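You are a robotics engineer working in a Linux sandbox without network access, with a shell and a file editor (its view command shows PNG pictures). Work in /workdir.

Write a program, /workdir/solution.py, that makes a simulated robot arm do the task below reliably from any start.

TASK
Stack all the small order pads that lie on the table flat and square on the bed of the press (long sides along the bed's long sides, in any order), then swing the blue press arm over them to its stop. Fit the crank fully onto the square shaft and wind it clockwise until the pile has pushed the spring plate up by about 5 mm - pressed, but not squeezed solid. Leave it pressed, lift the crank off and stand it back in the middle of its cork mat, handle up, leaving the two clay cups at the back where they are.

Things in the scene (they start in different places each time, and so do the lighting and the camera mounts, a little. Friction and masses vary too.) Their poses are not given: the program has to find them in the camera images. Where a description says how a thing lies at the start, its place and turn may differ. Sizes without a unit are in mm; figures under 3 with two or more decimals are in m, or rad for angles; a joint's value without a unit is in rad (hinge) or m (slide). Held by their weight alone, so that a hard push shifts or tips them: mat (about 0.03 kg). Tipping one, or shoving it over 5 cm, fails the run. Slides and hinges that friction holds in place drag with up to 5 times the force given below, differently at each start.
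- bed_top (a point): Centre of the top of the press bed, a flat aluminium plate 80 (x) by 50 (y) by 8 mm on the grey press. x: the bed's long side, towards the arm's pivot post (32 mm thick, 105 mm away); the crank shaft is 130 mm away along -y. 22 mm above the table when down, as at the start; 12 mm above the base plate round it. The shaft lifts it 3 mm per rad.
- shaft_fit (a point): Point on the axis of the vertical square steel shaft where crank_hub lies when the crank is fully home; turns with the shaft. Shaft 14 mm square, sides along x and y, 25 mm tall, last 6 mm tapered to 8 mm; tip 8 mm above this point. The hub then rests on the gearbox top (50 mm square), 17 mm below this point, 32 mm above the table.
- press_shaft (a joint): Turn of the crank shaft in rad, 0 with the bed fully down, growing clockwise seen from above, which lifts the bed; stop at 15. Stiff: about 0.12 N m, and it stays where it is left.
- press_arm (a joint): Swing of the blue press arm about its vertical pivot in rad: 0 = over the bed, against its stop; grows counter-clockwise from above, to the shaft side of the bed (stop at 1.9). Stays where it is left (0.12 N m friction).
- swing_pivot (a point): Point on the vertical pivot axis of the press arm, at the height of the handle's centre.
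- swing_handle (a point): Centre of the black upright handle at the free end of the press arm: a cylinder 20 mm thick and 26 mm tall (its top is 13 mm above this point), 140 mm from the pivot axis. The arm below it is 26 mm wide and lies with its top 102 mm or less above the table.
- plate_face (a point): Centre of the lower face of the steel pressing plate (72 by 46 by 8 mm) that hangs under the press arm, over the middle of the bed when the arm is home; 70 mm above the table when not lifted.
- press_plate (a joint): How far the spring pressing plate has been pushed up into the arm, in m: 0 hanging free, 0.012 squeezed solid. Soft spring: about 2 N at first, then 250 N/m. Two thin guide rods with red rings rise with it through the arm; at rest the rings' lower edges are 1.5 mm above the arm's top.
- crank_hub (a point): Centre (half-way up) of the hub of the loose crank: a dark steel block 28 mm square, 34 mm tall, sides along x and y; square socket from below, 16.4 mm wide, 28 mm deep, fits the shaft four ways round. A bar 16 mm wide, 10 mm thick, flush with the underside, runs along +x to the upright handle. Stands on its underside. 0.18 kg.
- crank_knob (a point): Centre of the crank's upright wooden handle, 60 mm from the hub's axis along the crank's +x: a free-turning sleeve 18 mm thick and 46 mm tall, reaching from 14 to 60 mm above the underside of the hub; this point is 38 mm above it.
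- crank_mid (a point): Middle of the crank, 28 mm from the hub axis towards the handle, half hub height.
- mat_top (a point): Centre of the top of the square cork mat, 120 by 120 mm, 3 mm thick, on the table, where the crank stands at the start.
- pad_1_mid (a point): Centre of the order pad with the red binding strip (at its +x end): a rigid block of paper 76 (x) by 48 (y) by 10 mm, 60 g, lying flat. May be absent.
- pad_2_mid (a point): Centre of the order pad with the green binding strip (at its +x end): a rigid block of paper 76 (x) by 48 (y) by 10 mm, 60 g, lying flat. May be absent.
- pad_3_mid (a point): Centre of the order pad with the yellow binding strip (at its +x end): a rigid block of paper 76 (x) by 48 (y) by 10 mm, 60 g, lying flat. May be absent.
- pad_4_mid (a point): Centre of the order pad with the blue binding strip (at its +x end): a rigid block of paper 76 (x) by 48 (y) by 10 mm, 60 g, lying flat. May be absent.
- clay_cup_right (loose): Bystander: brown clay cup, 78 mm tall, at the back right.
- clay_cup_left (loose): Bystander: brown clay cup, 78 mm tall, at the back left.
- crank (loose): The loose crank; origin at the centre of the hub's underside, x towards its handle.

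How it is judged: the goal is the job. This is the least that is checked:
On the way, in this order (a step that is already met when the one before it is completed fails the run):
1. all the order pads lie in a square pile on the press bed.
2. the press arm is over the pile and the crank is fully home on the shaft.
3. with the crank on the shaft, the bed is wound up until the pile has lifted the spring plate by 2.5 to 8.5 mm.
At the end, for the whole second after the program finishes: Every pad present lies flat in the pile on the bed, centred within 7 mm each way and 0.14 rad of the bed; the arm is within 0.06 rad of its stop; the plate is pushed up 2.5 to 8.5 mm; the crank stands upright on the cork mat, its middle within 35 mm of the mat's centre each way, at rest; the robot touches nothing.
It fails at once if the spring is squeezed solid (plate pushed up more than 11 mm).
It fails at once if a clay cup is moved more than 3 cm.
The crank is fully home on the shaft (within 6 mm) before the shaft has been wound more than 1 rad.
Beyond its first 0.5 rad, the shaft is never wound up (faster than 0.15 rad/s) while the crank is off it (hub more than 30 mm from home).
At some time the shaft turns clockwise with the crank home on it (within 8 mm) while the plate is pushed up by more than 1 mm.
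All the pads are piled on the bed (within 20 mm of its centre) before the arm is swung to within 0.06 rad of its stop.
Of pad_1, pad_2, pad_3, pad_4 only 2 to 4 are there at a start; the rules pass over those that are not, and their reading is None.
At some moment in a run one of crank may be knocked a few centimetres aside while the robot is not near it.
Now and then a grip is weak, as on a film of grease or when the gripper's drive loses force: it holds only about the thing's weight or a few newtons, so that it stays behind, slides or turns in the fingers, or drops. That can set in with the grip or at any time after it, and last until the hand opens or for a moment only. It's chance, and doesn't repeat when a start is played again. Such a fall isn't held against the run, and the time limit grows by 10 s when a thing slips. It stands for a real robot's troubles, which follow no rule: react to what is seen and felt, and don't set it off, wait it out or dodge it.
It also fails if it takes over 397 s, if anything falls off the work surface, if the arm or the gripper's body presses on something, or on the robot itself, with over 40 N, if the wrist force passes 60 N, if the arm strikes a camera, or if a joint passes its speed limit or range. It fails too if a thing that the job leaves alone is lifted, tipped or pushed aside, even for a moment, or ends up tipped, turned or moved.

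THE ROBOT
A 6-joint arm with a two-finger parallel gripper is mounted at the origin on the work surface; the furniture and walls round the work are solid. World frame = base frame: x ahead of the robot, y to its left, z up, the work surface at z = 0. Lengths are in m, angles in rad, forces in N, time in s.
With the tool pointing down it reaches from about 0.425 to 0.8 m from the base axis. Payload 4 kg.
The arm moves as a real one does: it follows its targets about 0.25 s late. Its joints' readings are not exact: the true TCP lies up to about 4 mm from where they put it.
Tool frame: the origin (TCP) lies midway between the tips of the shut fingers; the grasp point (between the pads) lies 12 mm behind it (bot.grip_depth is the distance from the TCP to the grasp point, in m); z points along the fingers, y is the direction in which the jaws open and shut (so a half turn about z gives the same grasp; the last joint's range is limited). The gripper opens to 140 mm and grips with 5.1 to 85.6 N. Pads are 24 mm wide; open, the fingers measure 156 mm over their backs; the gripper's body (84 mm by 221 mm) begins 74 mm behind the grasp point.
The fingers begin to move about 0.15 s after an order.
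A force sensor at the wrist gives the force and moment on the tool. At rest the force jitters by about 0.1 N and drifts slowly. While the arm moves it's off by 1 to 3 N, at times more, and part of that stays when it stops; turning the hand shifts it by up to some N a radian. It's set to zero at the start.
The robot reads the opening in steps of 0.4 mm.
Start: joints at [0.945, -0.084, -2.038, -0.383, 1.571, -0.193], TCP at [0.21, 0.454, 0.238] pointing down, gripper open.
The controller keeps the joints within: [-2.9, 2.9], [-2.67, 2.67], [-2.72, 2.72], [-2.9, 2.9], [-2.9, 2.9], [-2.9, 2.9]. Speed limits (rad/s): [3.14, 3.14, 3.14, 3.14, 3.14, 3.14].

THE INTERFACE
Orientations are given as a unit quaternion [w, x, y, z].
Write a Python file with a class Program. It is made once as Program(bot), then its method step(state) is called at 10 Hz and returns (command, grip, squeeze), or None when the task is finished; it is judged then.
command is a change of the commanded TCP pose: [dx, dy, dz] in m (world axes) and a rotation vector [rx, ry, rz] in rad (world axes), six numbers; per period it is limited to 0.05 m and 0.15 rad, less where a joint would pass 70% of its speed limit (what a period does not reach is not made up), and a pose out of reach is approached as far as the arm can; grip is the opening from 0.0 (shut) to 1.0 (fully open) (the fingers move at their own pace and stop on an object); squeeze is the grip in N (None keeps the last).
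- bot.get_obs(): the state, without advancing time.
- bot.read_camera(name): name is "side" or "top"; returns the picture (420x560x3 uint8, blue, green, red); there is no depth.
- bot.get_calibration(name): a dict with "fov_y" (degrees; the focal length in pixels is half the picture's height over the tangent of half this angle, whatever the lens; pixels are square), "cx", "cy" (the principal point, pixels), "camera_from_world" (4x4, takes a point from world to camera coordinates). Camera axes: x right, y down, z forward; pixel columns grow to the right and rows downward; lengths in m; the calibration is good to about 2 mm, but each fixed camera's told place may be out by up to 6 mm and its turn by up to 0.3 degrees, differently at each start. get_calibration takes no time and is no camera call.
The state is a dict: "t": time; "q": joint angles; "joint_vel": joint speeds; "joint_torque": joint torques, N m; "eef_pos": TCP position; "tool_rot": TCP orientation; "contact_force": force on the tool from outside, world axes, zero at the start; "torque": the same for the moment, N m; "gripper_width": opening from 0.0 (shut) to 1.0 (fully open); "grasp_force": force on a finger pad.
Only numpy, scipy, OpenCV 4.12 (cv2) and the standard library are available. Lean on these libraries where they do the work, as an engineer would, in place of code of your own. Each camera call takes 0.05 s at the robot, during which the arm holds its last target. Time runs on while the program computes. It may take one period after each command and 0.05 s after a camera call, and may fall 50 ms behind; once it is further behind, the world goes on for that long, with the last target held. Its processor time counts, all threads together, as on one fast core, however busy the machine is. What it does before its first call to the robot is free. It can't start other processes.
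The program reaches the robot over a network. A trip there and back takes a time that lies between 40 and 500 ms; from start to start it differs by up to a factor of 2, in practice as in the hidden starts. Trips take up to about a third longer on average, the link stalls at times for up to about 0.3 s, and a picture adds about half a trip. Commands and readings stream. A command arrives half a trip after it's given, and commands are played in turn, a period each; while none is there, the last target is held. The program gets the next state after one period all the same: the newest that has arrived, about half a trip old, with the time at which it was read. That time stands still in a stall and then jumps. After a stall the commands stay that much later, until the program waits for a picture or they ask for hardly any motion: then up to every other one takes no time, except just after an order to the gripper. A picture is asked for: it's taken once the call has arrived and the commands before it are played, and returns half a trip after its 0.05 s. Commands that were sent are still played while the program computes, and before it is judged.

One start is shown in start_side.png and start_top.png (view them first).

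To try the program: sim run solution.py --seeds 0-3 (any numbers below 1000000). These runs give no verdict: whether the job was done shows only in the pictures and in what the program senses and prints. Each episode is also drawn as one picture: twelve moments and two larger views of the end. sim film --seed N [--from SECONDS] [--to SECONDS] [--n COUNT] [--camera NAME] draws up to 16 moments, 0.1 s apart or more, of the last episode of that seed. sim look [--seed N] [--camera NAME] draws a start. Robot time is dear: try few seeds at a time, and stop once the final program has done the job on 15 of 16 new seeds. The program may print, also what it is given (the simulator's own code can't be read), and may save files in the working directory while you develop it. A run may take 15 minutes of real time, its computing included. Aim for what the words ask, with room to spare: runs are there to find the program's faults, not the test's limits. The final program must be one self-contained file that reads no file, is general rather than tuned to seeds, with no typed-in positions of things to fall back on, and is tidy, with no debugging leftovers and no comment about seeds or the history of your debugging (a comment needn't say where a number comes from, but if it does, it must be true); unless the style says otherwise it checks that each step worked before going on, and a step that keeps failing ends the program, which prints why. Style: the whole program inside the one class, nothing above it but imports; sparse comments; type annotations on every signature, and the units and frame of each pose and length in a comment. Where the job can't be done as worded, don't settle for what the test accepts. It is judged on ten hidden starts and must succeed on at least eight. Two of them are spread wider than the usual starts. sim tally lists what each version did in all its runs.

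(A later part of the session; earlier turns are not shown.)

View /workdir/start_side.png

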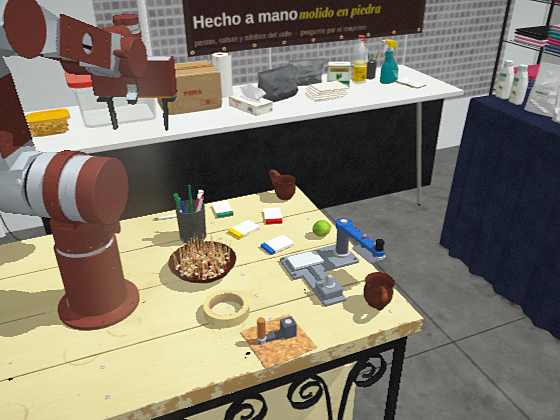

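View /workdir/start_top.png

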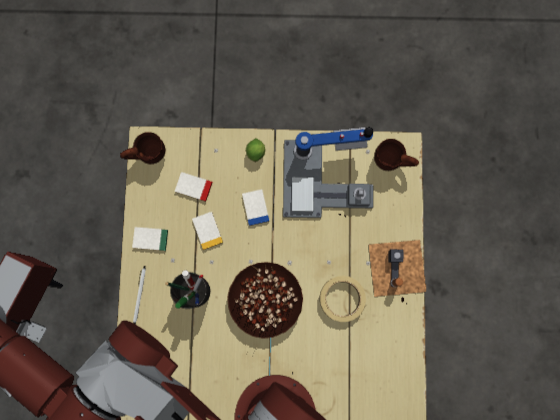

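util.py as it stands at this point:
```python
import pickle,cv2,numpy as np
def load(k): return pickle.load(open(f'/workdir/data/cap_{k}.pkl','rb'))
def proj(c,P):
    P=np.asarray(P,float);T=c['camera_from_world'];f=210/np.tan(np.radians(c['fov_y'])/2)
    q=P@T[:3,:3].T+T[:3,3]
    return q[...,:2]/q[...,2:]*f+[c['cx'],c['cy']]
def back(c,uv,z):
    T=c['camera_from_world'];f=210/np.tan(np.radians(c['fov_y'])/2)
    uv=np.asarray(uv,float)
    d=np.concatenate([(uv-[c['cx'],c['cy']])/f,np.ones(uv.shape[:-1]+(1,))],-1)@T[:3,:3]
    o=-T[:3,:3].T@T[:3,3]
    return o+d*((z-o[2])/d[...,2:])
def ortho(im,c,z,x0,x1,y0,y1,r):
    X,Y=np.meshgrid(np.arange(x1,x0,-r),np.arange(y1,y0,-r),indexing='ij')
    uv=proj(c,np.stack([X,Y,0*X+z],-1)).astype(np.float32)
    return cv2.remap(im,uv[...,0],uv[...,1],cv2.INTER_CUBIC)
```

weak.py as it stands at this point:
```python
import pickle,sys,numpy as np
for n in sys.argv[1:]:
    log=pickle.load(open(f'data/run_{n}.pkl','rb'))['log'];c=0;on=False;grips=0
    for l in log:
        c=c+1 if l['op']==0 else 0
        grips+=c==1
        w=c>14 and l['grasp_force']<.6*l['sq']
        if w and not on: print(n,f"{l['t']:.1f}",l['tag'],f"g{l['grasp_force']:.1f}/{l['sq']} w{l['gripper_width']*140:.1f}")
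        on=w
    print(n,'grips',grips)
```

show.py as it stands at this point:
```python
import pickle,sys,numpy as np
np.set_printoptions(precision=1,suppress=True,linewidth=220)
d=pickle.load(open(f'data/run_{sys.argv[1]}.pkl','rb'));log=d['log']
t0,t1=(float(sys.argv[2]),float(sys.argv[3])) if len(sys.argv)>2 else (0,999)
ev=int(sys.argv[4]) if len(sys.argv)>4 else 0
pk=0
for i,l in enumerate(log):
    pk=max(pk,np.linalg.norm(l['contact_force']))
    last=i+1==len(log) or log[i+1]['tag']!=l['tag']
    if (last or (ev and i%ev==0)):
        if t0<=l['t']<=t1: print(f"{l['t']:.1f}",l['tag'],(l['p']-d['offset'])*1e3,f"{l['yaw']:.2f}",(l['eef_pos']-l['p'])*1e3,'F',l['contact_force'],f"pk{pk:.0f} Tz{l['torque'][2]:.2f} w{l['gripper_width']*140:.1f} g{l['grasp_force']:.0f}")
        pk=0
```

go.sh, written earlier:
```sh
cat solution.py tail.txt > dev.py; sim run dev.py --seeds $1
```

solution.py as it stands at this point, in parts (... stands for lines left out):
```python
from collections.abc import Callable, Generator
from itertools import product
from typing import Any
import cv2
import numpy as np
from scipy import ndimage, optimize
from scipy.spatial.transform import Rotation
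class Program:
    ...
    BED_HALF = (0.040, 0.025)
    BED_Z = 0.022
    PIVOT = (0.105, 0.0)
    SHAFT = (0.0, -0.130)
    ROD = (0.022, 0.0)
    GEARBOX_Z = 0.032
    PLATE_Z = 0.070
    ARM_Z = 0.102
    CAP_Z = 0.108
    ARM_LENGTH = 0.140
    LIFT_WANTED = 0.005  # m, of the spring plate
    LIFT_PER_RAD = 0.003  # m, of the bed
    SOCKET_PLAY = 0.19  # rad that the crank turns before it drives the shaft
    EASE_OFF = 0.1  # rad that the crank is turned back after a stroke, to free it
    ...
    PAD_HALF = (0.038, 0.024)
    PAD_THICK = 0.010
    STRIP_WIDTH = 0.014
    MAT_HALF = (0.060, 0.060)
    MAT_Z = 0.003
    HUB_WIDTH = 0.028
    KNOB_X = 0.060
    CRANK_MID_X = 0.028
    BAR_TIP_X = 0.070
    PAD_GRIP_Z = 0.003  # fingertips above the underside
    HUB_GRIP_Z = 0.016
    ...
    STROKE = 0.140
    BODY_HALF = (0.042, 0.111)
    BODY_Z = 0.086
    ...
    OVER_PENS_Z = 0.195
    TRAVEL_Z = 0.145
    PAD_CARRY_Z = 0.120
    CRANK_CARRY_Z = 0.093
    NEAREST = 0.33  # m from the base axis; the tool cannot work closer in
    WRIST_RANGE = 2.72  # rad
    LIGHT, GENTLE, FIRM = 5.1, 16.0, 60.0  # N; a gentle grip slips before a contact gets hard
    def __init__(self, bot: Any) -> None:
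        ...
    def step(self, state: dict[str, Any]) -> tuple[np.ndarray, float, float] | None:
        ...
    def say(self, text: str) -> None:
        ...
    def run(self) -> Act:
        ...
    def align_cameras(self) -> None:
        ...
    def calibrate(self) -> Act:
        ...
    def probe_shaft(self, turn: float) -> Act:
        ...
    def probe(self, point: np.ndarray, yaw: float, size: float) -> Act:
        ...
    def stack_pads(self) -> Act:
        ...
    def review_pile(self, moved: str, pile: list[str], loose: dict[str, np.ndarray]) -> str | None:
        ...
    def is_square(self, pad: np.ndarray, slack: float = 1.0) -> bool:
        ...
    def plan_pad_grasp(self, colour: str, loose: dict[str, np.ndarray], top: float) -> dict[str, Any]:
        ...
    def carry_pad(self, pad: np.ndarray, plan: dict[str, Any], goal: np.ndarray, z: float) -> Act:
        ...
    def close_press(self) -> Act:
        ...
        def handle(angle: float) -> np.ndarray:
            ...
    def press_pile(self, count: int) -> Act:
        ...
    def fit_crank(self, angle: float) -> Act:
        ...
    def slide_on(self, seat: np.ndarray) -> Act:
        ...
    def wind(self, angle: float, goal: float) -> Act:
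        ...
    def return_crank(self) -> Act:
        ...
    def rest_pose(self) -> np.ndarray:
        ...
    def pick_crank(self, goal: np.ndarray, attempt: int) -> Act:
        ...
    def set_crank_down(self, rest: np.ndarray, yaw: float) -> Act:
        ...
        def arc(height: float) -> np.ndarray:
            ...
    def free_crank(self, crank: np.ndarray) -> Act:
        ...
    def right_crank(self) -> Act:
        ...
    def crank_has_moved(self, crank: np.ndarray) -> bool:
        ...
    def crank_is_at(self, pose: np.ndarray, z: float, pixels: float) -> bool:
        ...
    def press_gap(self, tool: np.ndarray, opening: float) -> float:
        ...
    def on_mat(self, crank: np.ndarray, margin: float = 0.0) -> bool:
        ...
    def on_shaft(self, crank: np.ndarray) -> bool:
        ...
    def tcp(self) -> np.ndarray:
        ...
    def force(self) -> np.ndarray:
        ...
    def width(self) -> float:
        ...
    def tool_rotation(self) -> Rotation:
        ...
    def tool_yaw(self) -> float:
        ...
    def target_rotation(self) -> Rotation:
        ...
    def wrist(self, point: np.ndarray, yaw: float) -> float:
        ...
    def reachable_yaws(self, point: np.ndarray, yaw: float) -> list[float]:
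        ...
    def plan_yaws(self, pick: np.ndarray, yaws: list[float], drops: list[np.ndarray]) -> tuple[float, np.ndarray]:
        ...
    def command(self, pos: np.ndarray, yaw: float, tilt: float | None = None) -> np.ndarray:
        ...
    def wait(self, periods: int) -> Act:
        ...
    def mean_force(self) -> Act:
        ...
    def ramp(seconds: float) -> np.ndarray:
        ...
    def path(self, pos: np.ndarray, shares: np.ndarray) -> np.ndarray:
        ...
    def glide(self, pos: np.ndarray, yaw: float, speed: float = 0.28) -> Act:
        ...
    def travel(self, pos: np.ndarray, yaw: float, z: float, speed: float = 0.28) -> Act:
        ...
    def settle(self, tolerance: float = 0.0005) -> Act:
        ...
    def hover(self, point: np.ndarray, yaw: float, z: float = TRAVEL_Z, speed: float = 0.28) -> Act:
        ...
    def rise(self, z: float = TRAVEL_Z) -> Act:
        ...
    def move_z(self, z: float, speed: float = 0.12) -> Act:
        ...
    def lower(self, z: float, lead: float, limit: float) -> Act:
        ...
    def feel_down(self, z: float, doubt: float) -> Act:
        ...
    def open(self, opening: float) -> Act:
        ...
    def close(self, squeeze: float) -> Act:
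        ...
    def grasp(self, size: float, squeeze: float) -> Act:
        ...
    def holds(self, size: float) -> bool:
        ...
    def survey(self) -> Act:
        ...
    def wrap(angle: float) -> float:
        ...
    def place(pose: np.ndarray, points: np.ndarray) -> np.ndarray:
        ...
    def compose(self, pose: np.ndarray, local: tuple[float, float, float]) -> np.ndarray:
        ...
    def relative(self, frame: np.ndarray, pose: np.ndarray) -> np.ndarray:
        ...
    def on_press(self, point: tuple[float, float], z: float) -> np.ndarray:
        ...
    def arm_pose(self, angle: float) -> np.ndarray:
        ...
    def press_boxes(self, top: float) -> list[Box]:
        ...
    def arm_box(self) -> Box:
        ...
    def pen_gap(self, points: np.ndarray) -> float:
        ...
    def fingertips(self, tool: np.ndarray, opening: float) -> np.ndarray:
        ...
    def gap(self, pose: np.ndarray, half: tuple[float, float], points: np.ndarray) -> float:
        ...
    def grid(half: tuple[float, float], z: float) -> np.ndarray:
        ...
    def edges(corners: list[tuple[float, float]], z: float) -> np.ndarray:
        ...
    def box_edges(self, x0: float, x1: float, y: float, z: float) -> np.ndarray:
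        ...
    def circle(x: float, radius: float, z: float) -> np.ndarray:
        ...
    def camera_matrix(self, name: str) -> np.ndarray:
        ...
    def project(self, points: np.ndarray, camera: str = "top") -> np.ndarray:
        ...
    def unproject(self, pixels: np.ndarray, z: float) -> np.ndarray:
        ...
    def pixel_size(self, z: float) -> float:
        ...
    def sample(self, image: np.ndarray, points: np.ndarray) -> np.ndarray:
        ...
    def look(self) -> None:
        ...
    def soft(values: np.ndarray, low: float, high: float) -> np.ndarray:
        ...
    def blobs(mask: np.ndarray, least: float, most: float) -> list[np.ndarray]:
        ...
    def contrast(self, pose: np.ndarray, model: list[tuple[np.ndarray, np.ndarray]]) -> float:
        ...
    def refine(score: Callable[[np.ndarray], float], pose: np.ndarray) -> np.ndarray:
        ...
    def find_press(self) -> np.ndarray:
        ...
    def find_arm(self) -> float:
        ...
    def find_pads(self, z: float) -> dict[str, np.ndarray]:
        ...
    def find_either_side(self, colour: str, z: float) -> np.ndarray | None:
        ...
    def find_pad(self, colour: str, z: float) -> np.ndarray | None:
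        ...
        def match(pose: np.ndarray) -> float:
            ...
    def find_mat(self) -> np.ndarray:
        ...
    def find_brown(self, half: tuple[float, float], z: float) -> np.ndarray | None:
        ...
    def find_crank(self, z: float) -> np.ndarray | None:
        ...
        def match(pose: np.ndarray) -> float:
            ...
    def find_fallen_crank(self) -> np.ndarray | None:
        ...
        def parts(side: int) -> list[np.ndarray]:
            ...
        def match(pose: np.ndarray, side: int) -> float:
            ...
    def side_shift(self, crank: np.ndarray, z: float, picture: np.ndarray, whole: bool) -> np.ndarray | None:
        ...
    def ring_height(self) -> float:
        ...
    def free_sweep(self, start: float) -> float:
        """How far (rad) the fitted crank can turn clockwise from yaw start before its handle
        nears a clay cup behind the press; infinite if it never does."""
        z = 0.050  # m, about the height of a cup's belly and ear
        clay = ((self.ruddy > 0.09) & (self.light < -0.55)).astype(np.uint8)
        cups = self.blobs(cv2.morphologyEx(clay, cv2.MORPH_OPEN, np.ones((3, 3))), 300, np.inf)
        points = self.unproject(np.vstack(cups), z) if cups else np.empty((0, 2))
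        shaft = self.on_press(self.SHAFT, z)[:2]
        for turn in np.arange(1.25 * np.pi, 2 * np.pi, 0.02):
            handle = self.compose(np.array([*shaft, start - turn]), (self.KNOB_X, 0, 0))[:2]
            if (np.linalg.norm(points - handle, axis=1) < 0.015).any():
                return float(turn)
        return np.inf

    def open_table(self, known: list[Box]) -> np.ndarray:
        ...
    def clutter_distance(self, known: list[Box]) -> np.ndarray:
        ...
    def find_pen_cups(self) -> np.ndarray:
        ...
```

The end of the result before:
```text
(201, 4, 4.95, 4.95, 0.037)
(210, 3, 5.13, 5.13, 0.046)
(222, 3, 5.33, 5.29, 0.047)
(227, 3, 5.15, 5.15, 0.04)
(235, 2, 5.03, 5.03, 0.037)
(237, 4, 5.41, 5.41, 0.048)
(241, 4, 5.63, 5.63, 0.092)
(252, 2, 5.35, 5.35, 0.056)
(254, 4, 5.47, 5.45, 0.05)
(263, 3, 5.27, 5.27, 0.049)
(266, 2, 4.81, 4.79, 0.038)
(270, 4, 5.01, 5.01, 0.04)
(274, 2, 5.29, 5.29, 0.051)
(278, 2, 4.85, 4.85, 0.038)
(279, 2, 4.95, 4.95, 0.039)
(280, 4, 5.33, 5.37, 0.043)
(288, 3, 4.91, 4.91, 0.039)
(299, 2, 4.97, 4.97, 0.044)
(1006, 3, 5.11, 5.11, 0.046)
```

```bash
cd /workdir && ./go.sh 222,266,279 2>&1 | tail -80; cat endv.py
```

```text
bash: line 129: ./go.sh: Permission denied
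from util import *
import sys
rows=[]
for n in sys.argv[1:]:
    d=pickle.load(open(f'data/run_{n}.pkl','rb'));pr=d['press']
    top=[p for p in d['pics'] if p[1]=='top'];side=[p for p in d['pics'] if p[1]=='side']
    def crop(im,c,P,h,w=None):
        return cv2.resize(cv2.getRectSubPix(im,(2*h,2*h),tuple(np.round(proj(c,P))+.5)),(300,300),interpolation=cv2.INTER_CUBIC)
    near=[p for p in side if p[3][1]<0]
    pile=[p for p in top if True]
    r=[crop(top[-1][2],d['ctop'],[pr[0]-.05,pr[1]-.12,.03],85),crop(top[-4][2],d['ctop'],[*pr[:2],.04],32),crop(side[-1][2],d['cside'],[*pr[:2],.07],32)]
    r+=[crop(p[2],d['cside'],p[3]*[1,1,.5],50) for p in near[:3]]
    r+=[r[0]*0]*(6-len(r))
    rows.append(np.hstack(r))
cv2.imwrite('pics/a.png',np.vstack(rows))
```

```bash
cd /workdir && bash go.sh 222,266,279 2>&1 | tail -80
```

```text
seed 222: ran (258.22 s, 1.82 s of it while the program computed)
  peaks (forces smoothed over 0.04 s; joint_speed as a share of its limit): {'wrist_N': 24.33, 'joint_speed': 0.52}
  printed:
    log 9231
    [ 32.4 s] camera to robot offset [-1.9  1.3 -2.3] mm
    [ 51.0 s] green pad is (1.2, 0.4) mm, 0.02 rad off the bed
    [ 70.5 s] blue pad is (1.4, 0.5) mm, 0.02 rad off the bed
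    [ 90.5 s] red pad is (0.7, 0.4) mm, -0.01 rad off the bed
    [ 90.5 s] press arm at 1.586 rad
    [107.2 s] press arm at -0.004 rad
    [160.4 s] crank is home on the shaft
    [181.4 s] a cup is in the crank's way
    [210.9 s] crank is home on the shaft
    [228.4 s] plate lifted 5.2 mm by the turns, 5.4 mm by its ring
    [255.4 s] crank is [-2. -3.] mm off the mat's centre
    [255.4 s] done
seed 266: ran (281.16 s, 2.01 s of it while the program computed)
  peaks (forces smoothed over 0.04 s; joint_speed as a share of its limit): {'wrist_N': 26.6, 'joint_speed': 0.52}
  printed:
    log 0308
    [ 29.4 s] camera to robot offset [-5.5 -1.6 -2.2] mm
    [ 46.8 s] green pad is (-2.1, 1.0) mm, 0.02 rad off the bed
    [ 65.0 s] red pad is (1.7, -1.2) mm, 0.02 rad off the bed
    [ 65.0 s] press arm at 1.628 rad
    [ 80.7 s] press arm at -0.002 rad
    [129.5 s] crank is home on the shaft
    [150.1 s] a cup is in the crank's way
    [177.3 s] crank is home on the shaft
    [197.8 s] a cup is in the crank's way
    [225.1 s] crank is home on the shaft
    [239.6 s] plate lifted 5.0 mm by the turns, 4.8 mm by its ring
    [249.6 s] the crank slipped out
    [253.2 s] crank is [  71. -146.] mm off the mat's centre
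    [278.5 s] crank is [-0.  2.] mm off the mat's centre
    [278.5 s] done
seed 279: ran (339.48 s, 1.7 s of it while the program computed)
  peaks (forces smoothed over 0.04 s; joint_speed as a share of its limit): {'wrist_N': 25.71, 'joint_speed': 0.44}
  printed:
    log 4952
    [ 32.7 s] camera to robot offset [-1.1 -4.4 -2.3] mm
    [ 52.1 s] green pad is (-0.2, 0.7) mm, -0.02 rad off the bed
    [ 72.4 s] yellow pad is (-1.5, 0.5) mm, 0.00 rad off the bed
    [ 72.4 s] press arm at 1.540 rad
    [ 89.8 s] press arm at 0.002 rad
    [121.9 s] the crank slipped out
    [171.4 s] crank is home on the shaft
    [190.1 s] a cup is in the crank's way
    [201.2 s] the crank slipped out
    [238.0 s] crank is home on the shaft
    [259.5 s] a cup is in the crank's way
    [292.1 s] crank is home on the shaft
    [308.0 s] plate lifted 5.0 mm by the turns, 4.5 mm by its ring
    [336.3 s] crank is [2. 2.] mm off the mat's centre
    [336.3 s] done
seed 222 drawn, picture: /workdir/pics/film_52_222.png
seed 266 drawn, picture: /workdir/pics/film_52_266.png
seed 279 drawn, picture: /workdir/pics/film_52_279.png
3 run
```

```bash
cd /workdir && cat > dif.py <<'E'
from util import *
import sys
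rows=[]
for n in sys.argv[1:]:
    d=pickle.load(open(f'data/run_{n}.pkl','rb'));top=[p[2] for p in d['pics'] if p[1]=='top']
    c=np.round(proj(d['ctop'],[.58,-.17,.03]))+.5
    f=lambda i:cv2.resize(cv2.getRectSubPix(i,(200,200),tuple(c)),None,fx=2.5,fy=2.5,interpolation=cv2.INTER_CUBIC)
    a,b=top[0],top[-1];rows.append(np.hstack([f(a),f(b),f(cv2.absdiff(a,b))*2]))
cv2.imwrite('pics/a.png',np.vstack(rows))
E
python dif.py 9231 0308 4952; python weak.py 9231 0308 4952; python show.py 4952 100 135; python show.py 4952 190 216;  python show.py 0308 240 253; python show.py 9231 125 161
```

View /workdir/pics/a.png

```text
9231 grips 12
0308 54.3 stack_pads/carry_pad/hover/travel/glide g5.1/16.0 w75.5
0308 136.1 press_pile/wind g35.5/60.0 w27.9
0308 248.7 return_crank/pick_crank/move_z/glide g0.0/16.0 w7.1
0308 grips 14
4952 120.8 press_pile/fit_crank/pick_crank/move_z/settle g0.0/16.0 w6.7
4952 200.3 press_pile/fit_crank/pick_crank/move_z/settle g0.0/16.0 w3.0
4952 grips 15
100.0 probe_shaft/probe/open [ 504.7 -196.8   42. ] 1.50 [-0.5  0.1 -0.4] F [-0.4  0.4 -0.2] pk10 Tz0.02 w31.6 g0
101.0 press_pile/fit_crank/pick_crank/hover/travel/rise/glide [ 504.7 -196.8  145. ] 1.50 [  -0.5    0.1 -103.3] F [-0.2  0.4 -0.5] pk1 Tz0.01 w33.8 g0
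102.5 press_pile/fit_crank/pick_crank/hover/travel/glide [ 324.1 -227.6  145. ] 0.16 [101.    8.5   0.4] F [-1.  -0.3 -0.5] pk2 Tz0.00 w52.0 g0
103.4 press_pile/fit_crank/pick_crank/hover/settle [ 324.1 -227.6  145. ] 0.16 [ 1.7 -0.1  0.7] F [-0.1 -0.7  0. ] pk1 Tz-0.01 w52.0 g0
105.1 press_pile/fit_crank/pick_crank/feel_down/move_z/glide [ 324.1 -227.6   33. ] 0.16 [ 0.7 -0.8 95.7] F [ 1.  -0.5  1.2] pk2 Tz-0.01 w52.0 g0
106.3 press_pile/fit_crank/pick_crank/feel_down/move_z/settle [ 324.1 -227.6   33. ] 0.16 [ 0.3 -0.4  0.5] F [ 0.2 -0.6 -0.1] pk2 Tz-0.02 w52.0 g0
106.6 press_pile/fit_crank/pick_crank/feel_down/lower/mean_force [ 324.1 -227.6   33. ] 0.16 [ 0.  -0.2  0.1] F [ 0.2 -0.5 -0.3] pk1 Tz-0.00 w52.0 g0
118.6 press_pile/fit_crank/pick_crank/feel_down/lower [ 324.1 -227.6   19. ] 0.16 [0.  0.  0.4] F [ 0.  -0.6 -0.1] pk1 Tz-0.01 w52.0 g0
119.4 press_pile/fit_crank/pick_crank/grasp/close [ 324.1 -227.6   19. ] 0.16 [0. 0. 0.] F [ 0.1 -0.6 -0.1] pk1 Tz0.02 w48.3 g0
119.6 press_pile/fit_crank/pick_crank/grasp/close/wait [ 324.1 -227.6   19. ] 0.16 [ 0.  0. -0.] F [ 0.1 -0.6 -0.3] pk3 Tz-0.01 w27.9 g16
120.6 press_pile/fit_crank/pick_crank/move_z/glide [ 324.1 -227.6   93. ] 0.16 [ -0.1   0.1 -66.7] F [-0.6  0.1 -1.4] pk2 Tz-0.02 w27.9 g11
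121.8 press_pile/fit_crank/pick_crank/move_z/settle [ 324.1 -227.6   93. ] 0.16 [-0.2  0.2 -0.4] F [ 0.1 -0.7 -0.6] pk2 Tz-0.01 w0.4 g0
122.3 press_pile/fit_crank/survey/travel/rise/glide [ 324.1 -227.6  145. ] 0.16 [ -0.   0. -52.] F [ 0.  -0.5 -0.4] pk1 Tz-0.02 w0.4 g0
125.2 press_pile/fit_crank/survey/travel/glide [209.1 453.9 232.8] 1.14 [ 134.2 -121.2  -19.5] F [ 0.8  0.6 -0.6] pk3 Tz-0.00 w0.4 g0
125.7 press_pile/fit_crank/survey/settle [209.1 453.9 232.8] 1.14 [ 28.9 -19.8  -4.7] F [-0.1  0.8  0. ] pk2 Tz0.00 w0.4 g0
130.3 press_pile/fit_crank/pick_crank/hover/travel/glide [ 323.8 -228.3  145. ] 0.18 [ 78.2 115.8  18. ] F [0.3 1.7 1.6] pk3 Tz0.01 w52.0 g0
131.2 press_pile/fit_crank/pick_crank/hover/settle [ 323.8 -228.3  145. ] 0.18 [1.1 0.9 0.4] F [ 0.1 -0.3 -0.1] pk3 Tz-0.00 w52.0 g0
132.9 press_pile/fit_crank/pick_crank/feel_down/move_z/glide [ 323.8 -228.3   33. ] 0.18 [ 0.7 -0.8 99.5] F [ 0.3 -0.7  0.4] pk1 Tz-0.01 w52.0 g0
134.1 press_pile/fit_crank/pick_crank/feel_down/move_z/settle [ 323.8 -228.3   33. ] 0.18 [ 0.2 -0.4  0.5] F [ 0.2 -0.6  0.1] pk2 Tz-0.01 w52.0 g0
134.4 press_pile/fit_crank/pick_crank/feel_down/lower/mean_force [ 323.8 -228.3   33. ] 0.18 [ 0.  -0.2  0.1] F [ 0.4 -0.5 -0. ] pk1 Tz-0.00 w52.0 g0
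190.0 press_pile/survey/settle [209.1 453.9 232.8] 1.14 [18.5 -8.1 -2.5] F [-0.1  0.3 -0.1] pk1 Tz0.00 w56.1 g0
194.6 press_pile/fit_crank/pick_crank/hover/travel/glide [ 503.9 -196.8  145. ] -0.04 [ 27.9 166.4  17.6] F [ 1.6 -0.3  0.1] pk2 Tz-0.00 w52.0 g0
195.6 press_pile/fit_crank/pick_crank/hover/settle [ 503.9 -196.8  145. ] -0.04 [0.4 1.3 0.1] F [ 0.  -1.  -0.3] pk2 Tz-0.01 w52.0 g0
196.5 press_pile/fit_crank/pick_crank/move_z/glide [ 503.9 -196.8   48. ] -0.04 [ 0.9 -0.6 96.3] F [ 0.2 -1.   0.4] pk1 Tz-0.01 w52.0 g0
197.7 press_pile/fit_crank/pick_crank/move_z/settle [ 503.9 -196.8   48. ] -0.04 [ 0.2 -0.2  0.7] F [ 0.2 -0.9 -0. ] pk2 Tz-0.01 w52.0 g0
198.5 press_pile/fit_crank/pick_crank/grasp/close [ 503.9 -196.8   48. ] -0.04 [-0.  -0.1  0. ] F [ 0.  -1.  -0.2] pk1 Tz-0.02 w45.7 g0
198.8 press_pile/fit_crank/pick_crank/grasp/close/wait [ 503.9 -196.8   48. ] -0.04 [-0.  -0.1  0. ] F [-0.1 -1.1 -0.1] pk1 Tz-0.02 w27.9 g16
200.2 press_pile/fit_crank/pick_crank/move_z/glide [ 503.9 -196.8   93. ] -0.04 [ -0.2   0.2 -27.8] F [-0.2 -0.9 -2.2] pk3 Tz-0.00 w27.1 g16
201.1 press_pile/fit_crank/pick_crank/move_z/settle [ 503.9 -196.8   93. ] -0.04 [-0.1  0.1 -0.5] F [ 0.2 -0.9 -0.2] pk1 Tz-0.02 w0.4 g0
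201.6 press_pile/fit_crank/survey/travel/rise/glide [ 503.9 -196.8  145. ] -0.04 [ -0.   0. -52.] F [ 0.1 -1.  -0.2] pk1 Tz-0.02 w0.4 g0
204.5 press_pile/fit_crank/survey/travel/glide [209.1 453.9 232.8] 1.14 [131.3 -76.2 -17.7] F [ 0.3  0.1 -1.9] pk3 Tz-0.02 w0.4 g0
205.0 press_pile/fit_crank/survey/settle [209.1 453.9 232.8] 1.14 [ 27.2 -12.   -3.5] F [0.  0.3 0.4] pk2 Tz-0.01 w0.4 g0
209.5 press_pile/fit_crank/pick_crank/hover/travel/glide [ 503.9 -196.8  145. ] 0.01 [ 27.9 169.3  17.9] F [-0.5  0.8  0.3] pk2 Tz-0.00 w52.0 g0
210.6 press_pile/fit_crank/pick_crank/hover/settle [ 503.9 -196.8  145. ] 0.01 [0.4 1.2 0.1] F [ 0.1 -0.7  0. ] pk2 Tz-0.03 w52.0 g0
211.4 press_pile/fit_crank/pick_crank/move_z/glide [ 503.9 -196.8   48. ] 0.01 [ 1.1 -0.6 93.6] F [ 0.3 -0.9  0.6] pk1 Tz-0.02 w52.0 g0
212.7 press_pile/fit_crank/pick_crank/move_z/settle [ 503.9 -196.8   48. ] 0.01 [ 0.2 -0.2  0.5] F [ 0.2 -0.5 -0. ] pk2 Tz-0.01 w52.0 g0
213.5 press_pile/fit_crank/pick_crank/grasp/close [ 503.9 -196.8   48. ] 0.01 [-0.  -0.1  0. ] F [ 0.2 -0.7 -0.1] pk1 Tz-0.01 w36.4 g0
213.8 press_pile/fit_crank/pick_crank/grasp/close/wait [ 503.9 -196.8   48. ] 0.01 [-0.  -0.1  0. ] F [ 0.  -0.7  0.1] pk1 Tz-0.00 w27.9 g20
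215.2 press_pile/fit_crank/pick_crank/move_z/glide [ 503.9 -196.8   93. ] 0.01 [ -0.3   0.2 -26. ] F [ 0.8 -0.  -1.3] pk4 Tz-0.00 w27.9 g20
243.7 return_crank/pick_crank/hover/travel/glide [ 487.4 -176.9  145. ] -0.14 [23.4 95.6 11.5] F [-0.   0.1  0.7] pk2 Tz0.00 w52.0 g0
244.5 return_crank/pick_crank/hover/settle [ 487.4 -176.9  145. ] -0.14 [0.5 1.2 0.2] F [0.1 0.5 0.3] pk2 Tz0.02 w52.0 g0
245.4 return_crank/pick_crank/move_z/glide [ 487.4 -176.9   48. ] -0.14 [ 0.6 -0.3 72.9] F [0.2 0.2 0.9] pk1 Tz0.01 w52.0 g0
246.4 return_crank/pick_crank/move_z/settle [ 487.4 -176.9   48. ] -0.14 [ 0.2 -0.2  0.5] F [0.2 0.3 0.5] pk1 Tz-0.01 w52.0 g0
247.1 return_crank/pick_crank/grasp/close [ 487.4 -176.9   48. ] -0.14 [-0. -0.  0.] F [-0.5  0.7  0.9] pk1 Tz-0.03 w27.9 g6
247.3 return_crank/pick_crank/grasp/close/wait [ 487.4 -176.9   48. ] -0.14 [-0.1 -0.1  0. ] F [-0.1  0.1  0.5] pk1 Tz0.03 w27.9 g13
248.9 return_crank/pick_crank/move_z/glide [ 487.4 -176.9   93. ] -0.14 [  0.   -0.  -15.4] F [-0.3 -0.   0.2] pk2 Tz-0.00 w0.4 g0
249.5 return_crank/pick_crank/move_z/settle [ 487.4 -176.9   93. ] -0.14 [ 0.   0.1 -0.8] F [0.1 0.2 0.5] pk1 Tz0.01 w0.4 g0
250.0 return_crank/survey/travel/rise/glide [ 487.4 -176.9  145. ] -0.14 [ -0.1   0.1 -52.1] F [0.1 0.2 0.4] pk1 Tz0.01 w0.4 g0
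252.8 return_crank/survey/travel/glide [213.3 451.2 232.7] 1.14 [ 88.9 -50.2 -12.5] F [ 0.1  1.3 -0.4] pk3 Tz-0.02 w0.4 g0
134.4 press_pile/fit_crank/pick_crank/feel_down/lower [ 247.6 -287.1   19. ] 0.44 [-0.  -0.   0.4] F [ 1.4 -0.3 -0.3] pk2 Tz0.01 w52.0 g0
135.2 press_pile/fit_crank/pick_crank/grasp/close [ 247.6 -287.1   19. ] 0.44 [-0. -0.  0.] F [ 1.3 -0.3 -0.3] pk1 Tz-0.01 w44.6 g0
135.4 press_pile/fit_crank/pick_crank/grasp/close/wait [ 247.6 -287.1   19. ] 0.44 [-0.1 -0.   0. ] F [ 1.1 -0.2 -0.3] pk1 Tz0.00 w27.9 g16
136.3 press_pile/fit_crank/pick_crank/move_z/glide [ 247.6 -287.1   93. ] 0.44 [ -0.1   0.2 -59.7] F [ 1.7 -0.6 -3.2] pk4 Tz0.00 w27.9 g16
137.4 press_pile/fit_crank/pick_crank/move_z/settle [ 247.6 -287.1   93. ] 0.44 [-0.2  0.4 -0.5] F [ 1.1 -0.1 -2.4] pk4 Tz-0.01 w27.9 g16
139.6 press_pile/fit_crank/hover/travel/glide [ 368.3 -276.6   93. ] -1.48 [-35.   -6.9  -0.2] F [ 1.2 -2.9 -3.4] pk5 Tz-0.01 w27.9 g16
140.3 press_pile/fit_crank/hover/settle [ 368.3 -276.6   93. ] -1.48 [-1.2 -0.  -0.5] F [ 0.9 -2.7 -2.3] pk4 Tz-0.01 w27.9 g16
142.1 press_pile/fit_crank/hover/travel/glide [ 513.5 -226.2   93. ] -1.48 [-84.7 -35.8  -0.3] F [ 0.1 -3.7 -1.7] pk5 Tz-0.00 w27.9 g16
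143.1 press_pile/fit_crank/hover/settle [ 513.5 -226.2   93. ] -1.48 [-0.9 -0.5 -0.1] F [ 1.3 -2.9 -2.8] pk4 Tz-0.01 w27.9 g16
144.1 press_pile/fit_crank/slide_on/move_z/glide [ 513.5 -226.2   76. ] -1.48 [-0. -0. 17.] F [ 1.2 -2.8 -2.5] pk4 Tz-0.00 w27.9 g16
144.9 press_pile/fit_crank/slide_on/move_z/settle [ 513.5 -226.2   76. ] -1.48 [ 0.1 -0.1  0.5] F [ 1.2 -2.9 -2.4] pk4 Tz-0.02 w27.9 g16
145.3 press_pile/fit_crank/slide_on/lower/mean_force [ 513.5 -226.2   76. ] -1.48 [ 0.  -0.   0.1] F [ 1.3 -2.9 -2.4] pk4 Tz-0.01 w27.9 g16
148.6 press_pile/fit_crank/slide_on/lower [ 513.5 -226.2   68.9] -1.48 [0.5 0.4 0. ] F [-0.3  1.7  3. ] pk4 Tz-0.00 w27.9 g16
149.3 press_pile/fit_crank/slide_on/lower/wait [ 513.5 -226.2   68.9] -1.48 [ 0.6 -0.4 -0.4] F [ 2.4 -0.   2.9] pk7 Tz-0.01 w27.9 g16
150.2 press_pile/fit_crank/slide_on/glide [ 513.1 -225.2   69.4] -1.48 [-0.2 -1.2 -0.8] F [ 1.7 -1.7 -0.6] pk3 Tz-0.02 w27.9 g16
150.8 press_pile/fit_crank/slide_on/settle [ 513.1 -225.2   69.4] -1.48 [-0.2 -0.5 -0.3] F [ 1.3 -2.7 -2.5] pk4 Tz-0.03 w27.9 g16
150.9 press_pile/fit_crank/slide_on/lower/mean_force [ 513.1 -225.2   69.4] -1.48 [-0.1 -0.2 -0.1] F [ 1.2 -2.9 -2.5] pk4 Tz-0.00 w27.9 g16
159.6 press_pile/fit_crank/slide_on/lower [ 513.1 -225.2   49.7] -1.48 [ 0.9 -0.5  0. ] F [-0.3 -1.5  6.2] pk6 Tz-0.00 w27.9 g16
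160.3 press_pile/fit_crank/slide_on/lower/wait [ 513.1 -225.2   49.7] -1.48 [ 1.  -0.5 -0. ] F [ 2.3 -3.4  3.3] pk12 Tz-0.02 w27.9 g16
```

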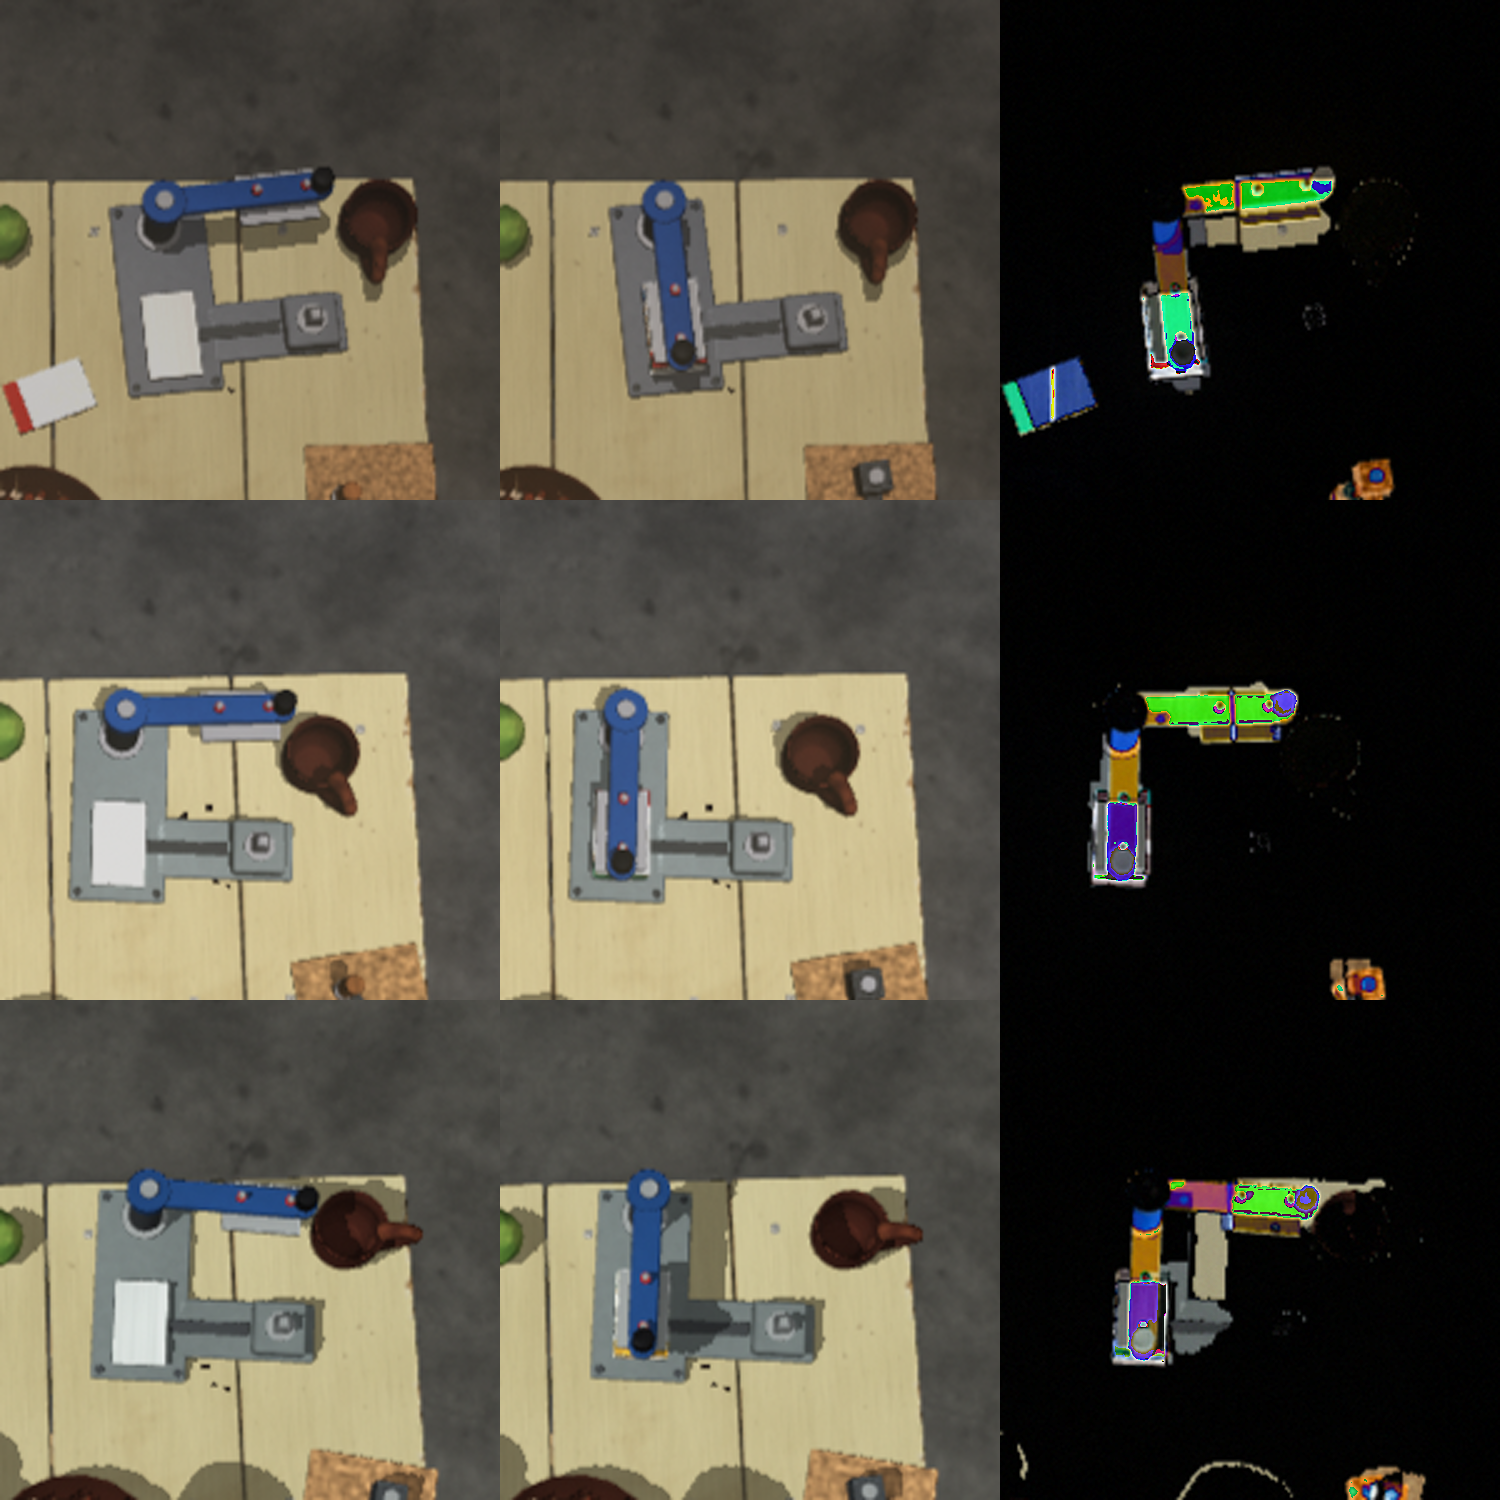

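```bash
cd /workdir && sed -i "s/about the height of a cup's belly and ear/about where a cup is widest/" solution.py && sed -n '/def press_pile/,/def slide_on/p' solution.py && md5sum solution.py && sim run solution.py --seeds 2000-2003
```

```text
    def press_pile(self, count: int) -> Act:
        """Fits the crank and winds until the pile of count pads has lifted the plate. If a cup
        stands in the crank's way, the crank is refitted whole quarter turns back each time round."""
        rise = self.PLATE_Z + self.LIFT_WANTED - self.BED_Z - count * self.PAD_THICK
        ring = self.ring_height()
        quarter = np.pi / 2
        angle = start = self.press[2] - quarter  # crank yaw, rad, not wrapped; handle towards the side camera
        goal = start - rise / self.LIFT_PER_RAD - self.SOCKET_PLAY + self.EASE_OFF
        room = self.free_sweep(start) - self.EASE_OFF
        yield from self.fit_crank(angle)
        for _ in range(8):
            stop = max(goal, start - room) if start - room < goal + 0.2 else start - room // quarter * quarter
            angle = yield from self.wind(angle, stop)
            yield from self.survey()
            crank = self.find_crank(self.GEARBOX_Z)
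            if crank is None or not self.on_shaft(crank):
                raise RuntimeError("the crank came off the shaft")
            angle += self.wrap(crank[2] - angle)
            if angle < goal + 0.3:
                lift = self.LIFT_WANTED + (goal - angle) * self.LIFT_PER_RAD
                seen = self.ring_height() - ring
                self.say(f"plate lifted {lift * 1000:.1f} mm by the turns, {seen * 1000:.1f} mm by its ring")
                if abs(seen - lift) > 0.004:  # false if the ring is not seen
                    raise RuntimeError("the plate did not rise as the turns say it should")
                return
            if angle < stop + 0.3:
                self.say("a cup is in the crank's way")
                back = round((start - angle) / quarter) * quarter
                angle, goal = angle + back, goal + back
                yield from self.fit_crank(angle)
        raise RuntimeError("the shaft could not be wound far enough")

    def fit_crank(self, angle: float) -> Act:
        """Ends with the crank home on the shaft at yaw angle (rad) and the fingers open round its hub."""
        seat = np.array([*self.on_press(self.SHAFT, 0)[:2], angle])
        stage = np.array([*self.rest_pose()[:2], seat[2]])
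        for attempt in range(7):
            if attempt:
                yield from self.survey()
            self.align_cameras()
            yaw = yield from self.pick_crank(seat, attempt)
            if yaw is None:
                continue
            for pose in (stage, seat):
                yield from self.hover(pose, yaw, self.CRANK_CARRY_Z, speed=0.12)
                hang = self.CRANK_CARRY_Z - self.HUB_GRIP_Z
                if not (self.holds(self.HUB_WIDTH) and self.crank_is_at(pose, hang, 3.0)):
                    self.say("the crank has slipped in the fingers")
                    break
            else:
                if (yield from self.slide_on(seat)):
                    self.say("crank is home on the shaft")
                    yield from self.open(0.056)
                    return
                self.say("the crank did not go on")
                yield from self.move_z(self.CRANK_CARRY_Z, speed=0.04)
            rest = self.rest_pose()
            yield from self.set_crank_down(rest, yaw + self.wrap(rest[2] - seat[2]))
        raise RuntimeError("the crank could not be fitted")

    def slide_on(self, seat: np.ndarray) -> Act:
392848e94e67b1ecc57d8192401cec9a  solution.py
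seed 2000: ran (237.99 s, 2.46 s of it while the program computed)
  peaks (forces smoothed over 0.04 s; joint_speed as a share of its limit): {'wrist_N': 30.77, 'joint_speed': 0.59}
  printed:
    [ 30.0 s] camera to robot offset [-4.8 -3.5 -2.2] mm
    [ 47.0 s] red pad is (-0.6, 0.1) mm, -0.00 rad off the bed
    [ 65.5 s] green pad is (-1.4, 0.4) mm, 0.01 rad off the bed
    [ 83.3 s] blue pad is (0.4, -1.2) mm, -0.00 rad off the bed
    [ 83.3 s] press arm at 1.526 rad
    [ 99.2 s] press arm at 0.000 rad
    [147.7 s] crank is home on the shaft
    [165.2 s] a cup is in the crank's way
    [192.9 s] crank is home on the shaft
    [209.5 s] plate lifted 5.2 mm by the turns, 5.0 mm by its ring
    [235.4 s] crank is [2. 3.] mm off the mat's centre
    [235.4 s] done
seed 2001: ran (205.92 s, 1.17 s of it while the program computed)
  peaks (forces smoothed over 0.04 s; joint_speed as a share of its limit): {'wrist_N': 26.74, 'joint_speed': 0.45}
  printed:
    [ 31.9 s] camera to robot offset [-2.9 -7.  -2.2] mm
    [ 50.7 s] blue pad is (0.6, 0.6) mm, -0.00 rad off the bed
    [ 69.3 s] green pad is (-1.2, 0.5) mm, 0.00 rad off the bed
    [ 69.3 s] press arm at 1.782 rad
    [ 86.1 s] press arm at -0.002 rad
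    [129.2 s] crank is home on the shaft
    [173.8 s] plate lifted 5.0 mm by the turns, 5.8 mm by its ring
    [203.2 s] crank is [-2. -2.] mm off the mat's centre
    [203.2 s] done
seed 2002: ran (185.52 s, 2.11 s of it while the program computed)
  peaks (forces smoothed over 0.04 s; joint_speed as a share of its limit): {'wrist_N': 20.64, 'joint_speed': 0.61}
  printed:
    [ 28.4 s] camera to robot offset [-3.  -6.4 -2. ] mm
    [ 45.6 s] red pad is (1.6, 0.8) mm, 0.00 rad off the bed
    [ 64.0 s] green pad is (3.4, 1.1) mm, 0.02 rad off the bed
    [ 81.2 s] yellow pad is (1.3, 0.3) mm, 0.01 rad off the bed
    [ 81.2 s] press arm at 1.410 rad
    [ 96.1 s] press arm at 0.000 rad
    [129.9 s] crank is home on the shaft
    [158.4 s] plate lifted 4.9 mm by the turns, 4.6 mm by its ring
    [183.0 s] crank is [1. 1.] mm off the mat's centre
    [183.0 s] done
seed 2003: ran (212.02 s, 1.24 s of it while the program computed)
  peaks (forces smoothed over 0.04 s; joint_speed as a share of its limit): {'wrist_N': 22.64, 'joint_speed': 0.66}
  printed:
    [ 32.1 s] camera to robot offset [ 2.4 -0.4 -2.2] mm
    [ 51.0 s] green pad is (3.1, 0.7) mm, -0.01 rad off the bed
    [ 73.4 s] blue pad is (-0.3, 0.7) mm, 0.00 rad off the bed
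    [ 73.4 s] press arm at 1.454 rad
    [ 89.9 s] press arm at -0.002 rad
    [132.3 s] crank is home on the shaft
    [178.4 s] plate lifted 5.0 mm by the turns, 5.8 mm by its ring
    [208.9 s] crank is [2. 1.] mm off the mat's centre
    [208.9 s] done
seed 2000 drawn, picture: /workdir/pics/film_56_2000.png
seed 2001 drawn, picture: /workdir/pics/film_56_2001.png
seed 2002 drawn, picture: /workdir/pics/film_56_2002.png
seed 2003 drawn, picture: /workdir/pics/film_56_2003.png
4 run
```

```bash
cd /workdir && sim film --seed 2000 --from 0 --to 237.9 --n 2 --camera top; python -c "
import cv2,glob;f=sorted(glob.glob('pics/part_*_2000.png'));print(f,cv2.imread(f[-1]).shape)"
```

```text
picture: /workdir/pics/part_3_2000.png
['pics/part_3_2000.png'] (450, 1200, 3)
```

```bash
cd /workdir && cat > chk.py <<'E'
import sys,subprocess,cv2,glob,os,numpy as np
rows=[]
for s in sys.argv[1:]:
    o=subprocess.run(f'sim film --seed {s} --from 0 --to 500 --n 2 --camera top',shell=True,capture_output=True,text=True).stdout
    im=cv2.imread(o.split()[-1]);a,b=im[:,:600],im[:,600:]
    f=cv2.imread(max(glob.glob(f'pics/film_*_{s}.png'),key=os.path.getmtime))[675:,600:]
    c=lambda i:cv2.resize(i[120:420,110:500],None,fx=1.3,fy=1.3,interpolation=cv2.INTER_CUBIC)
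    r=np.hstack([c(a),c(b),c(cv2.convertScaleAbs(cv2.absdiff(a,b),alpha=3)),cv2.resize(f[160:390,220:460],(407,390),interpolation=cv2.INTER_CUBIC)])
    cv2.putText(r,s,(5,25),0,.8,(255,255,255),2);rows.append(r)
cv2.imwrite('pics/a.png',np.vstack(rows))
E
python chk.py 2000 2001 2002 2003
```

View /workdir/pics/a.png

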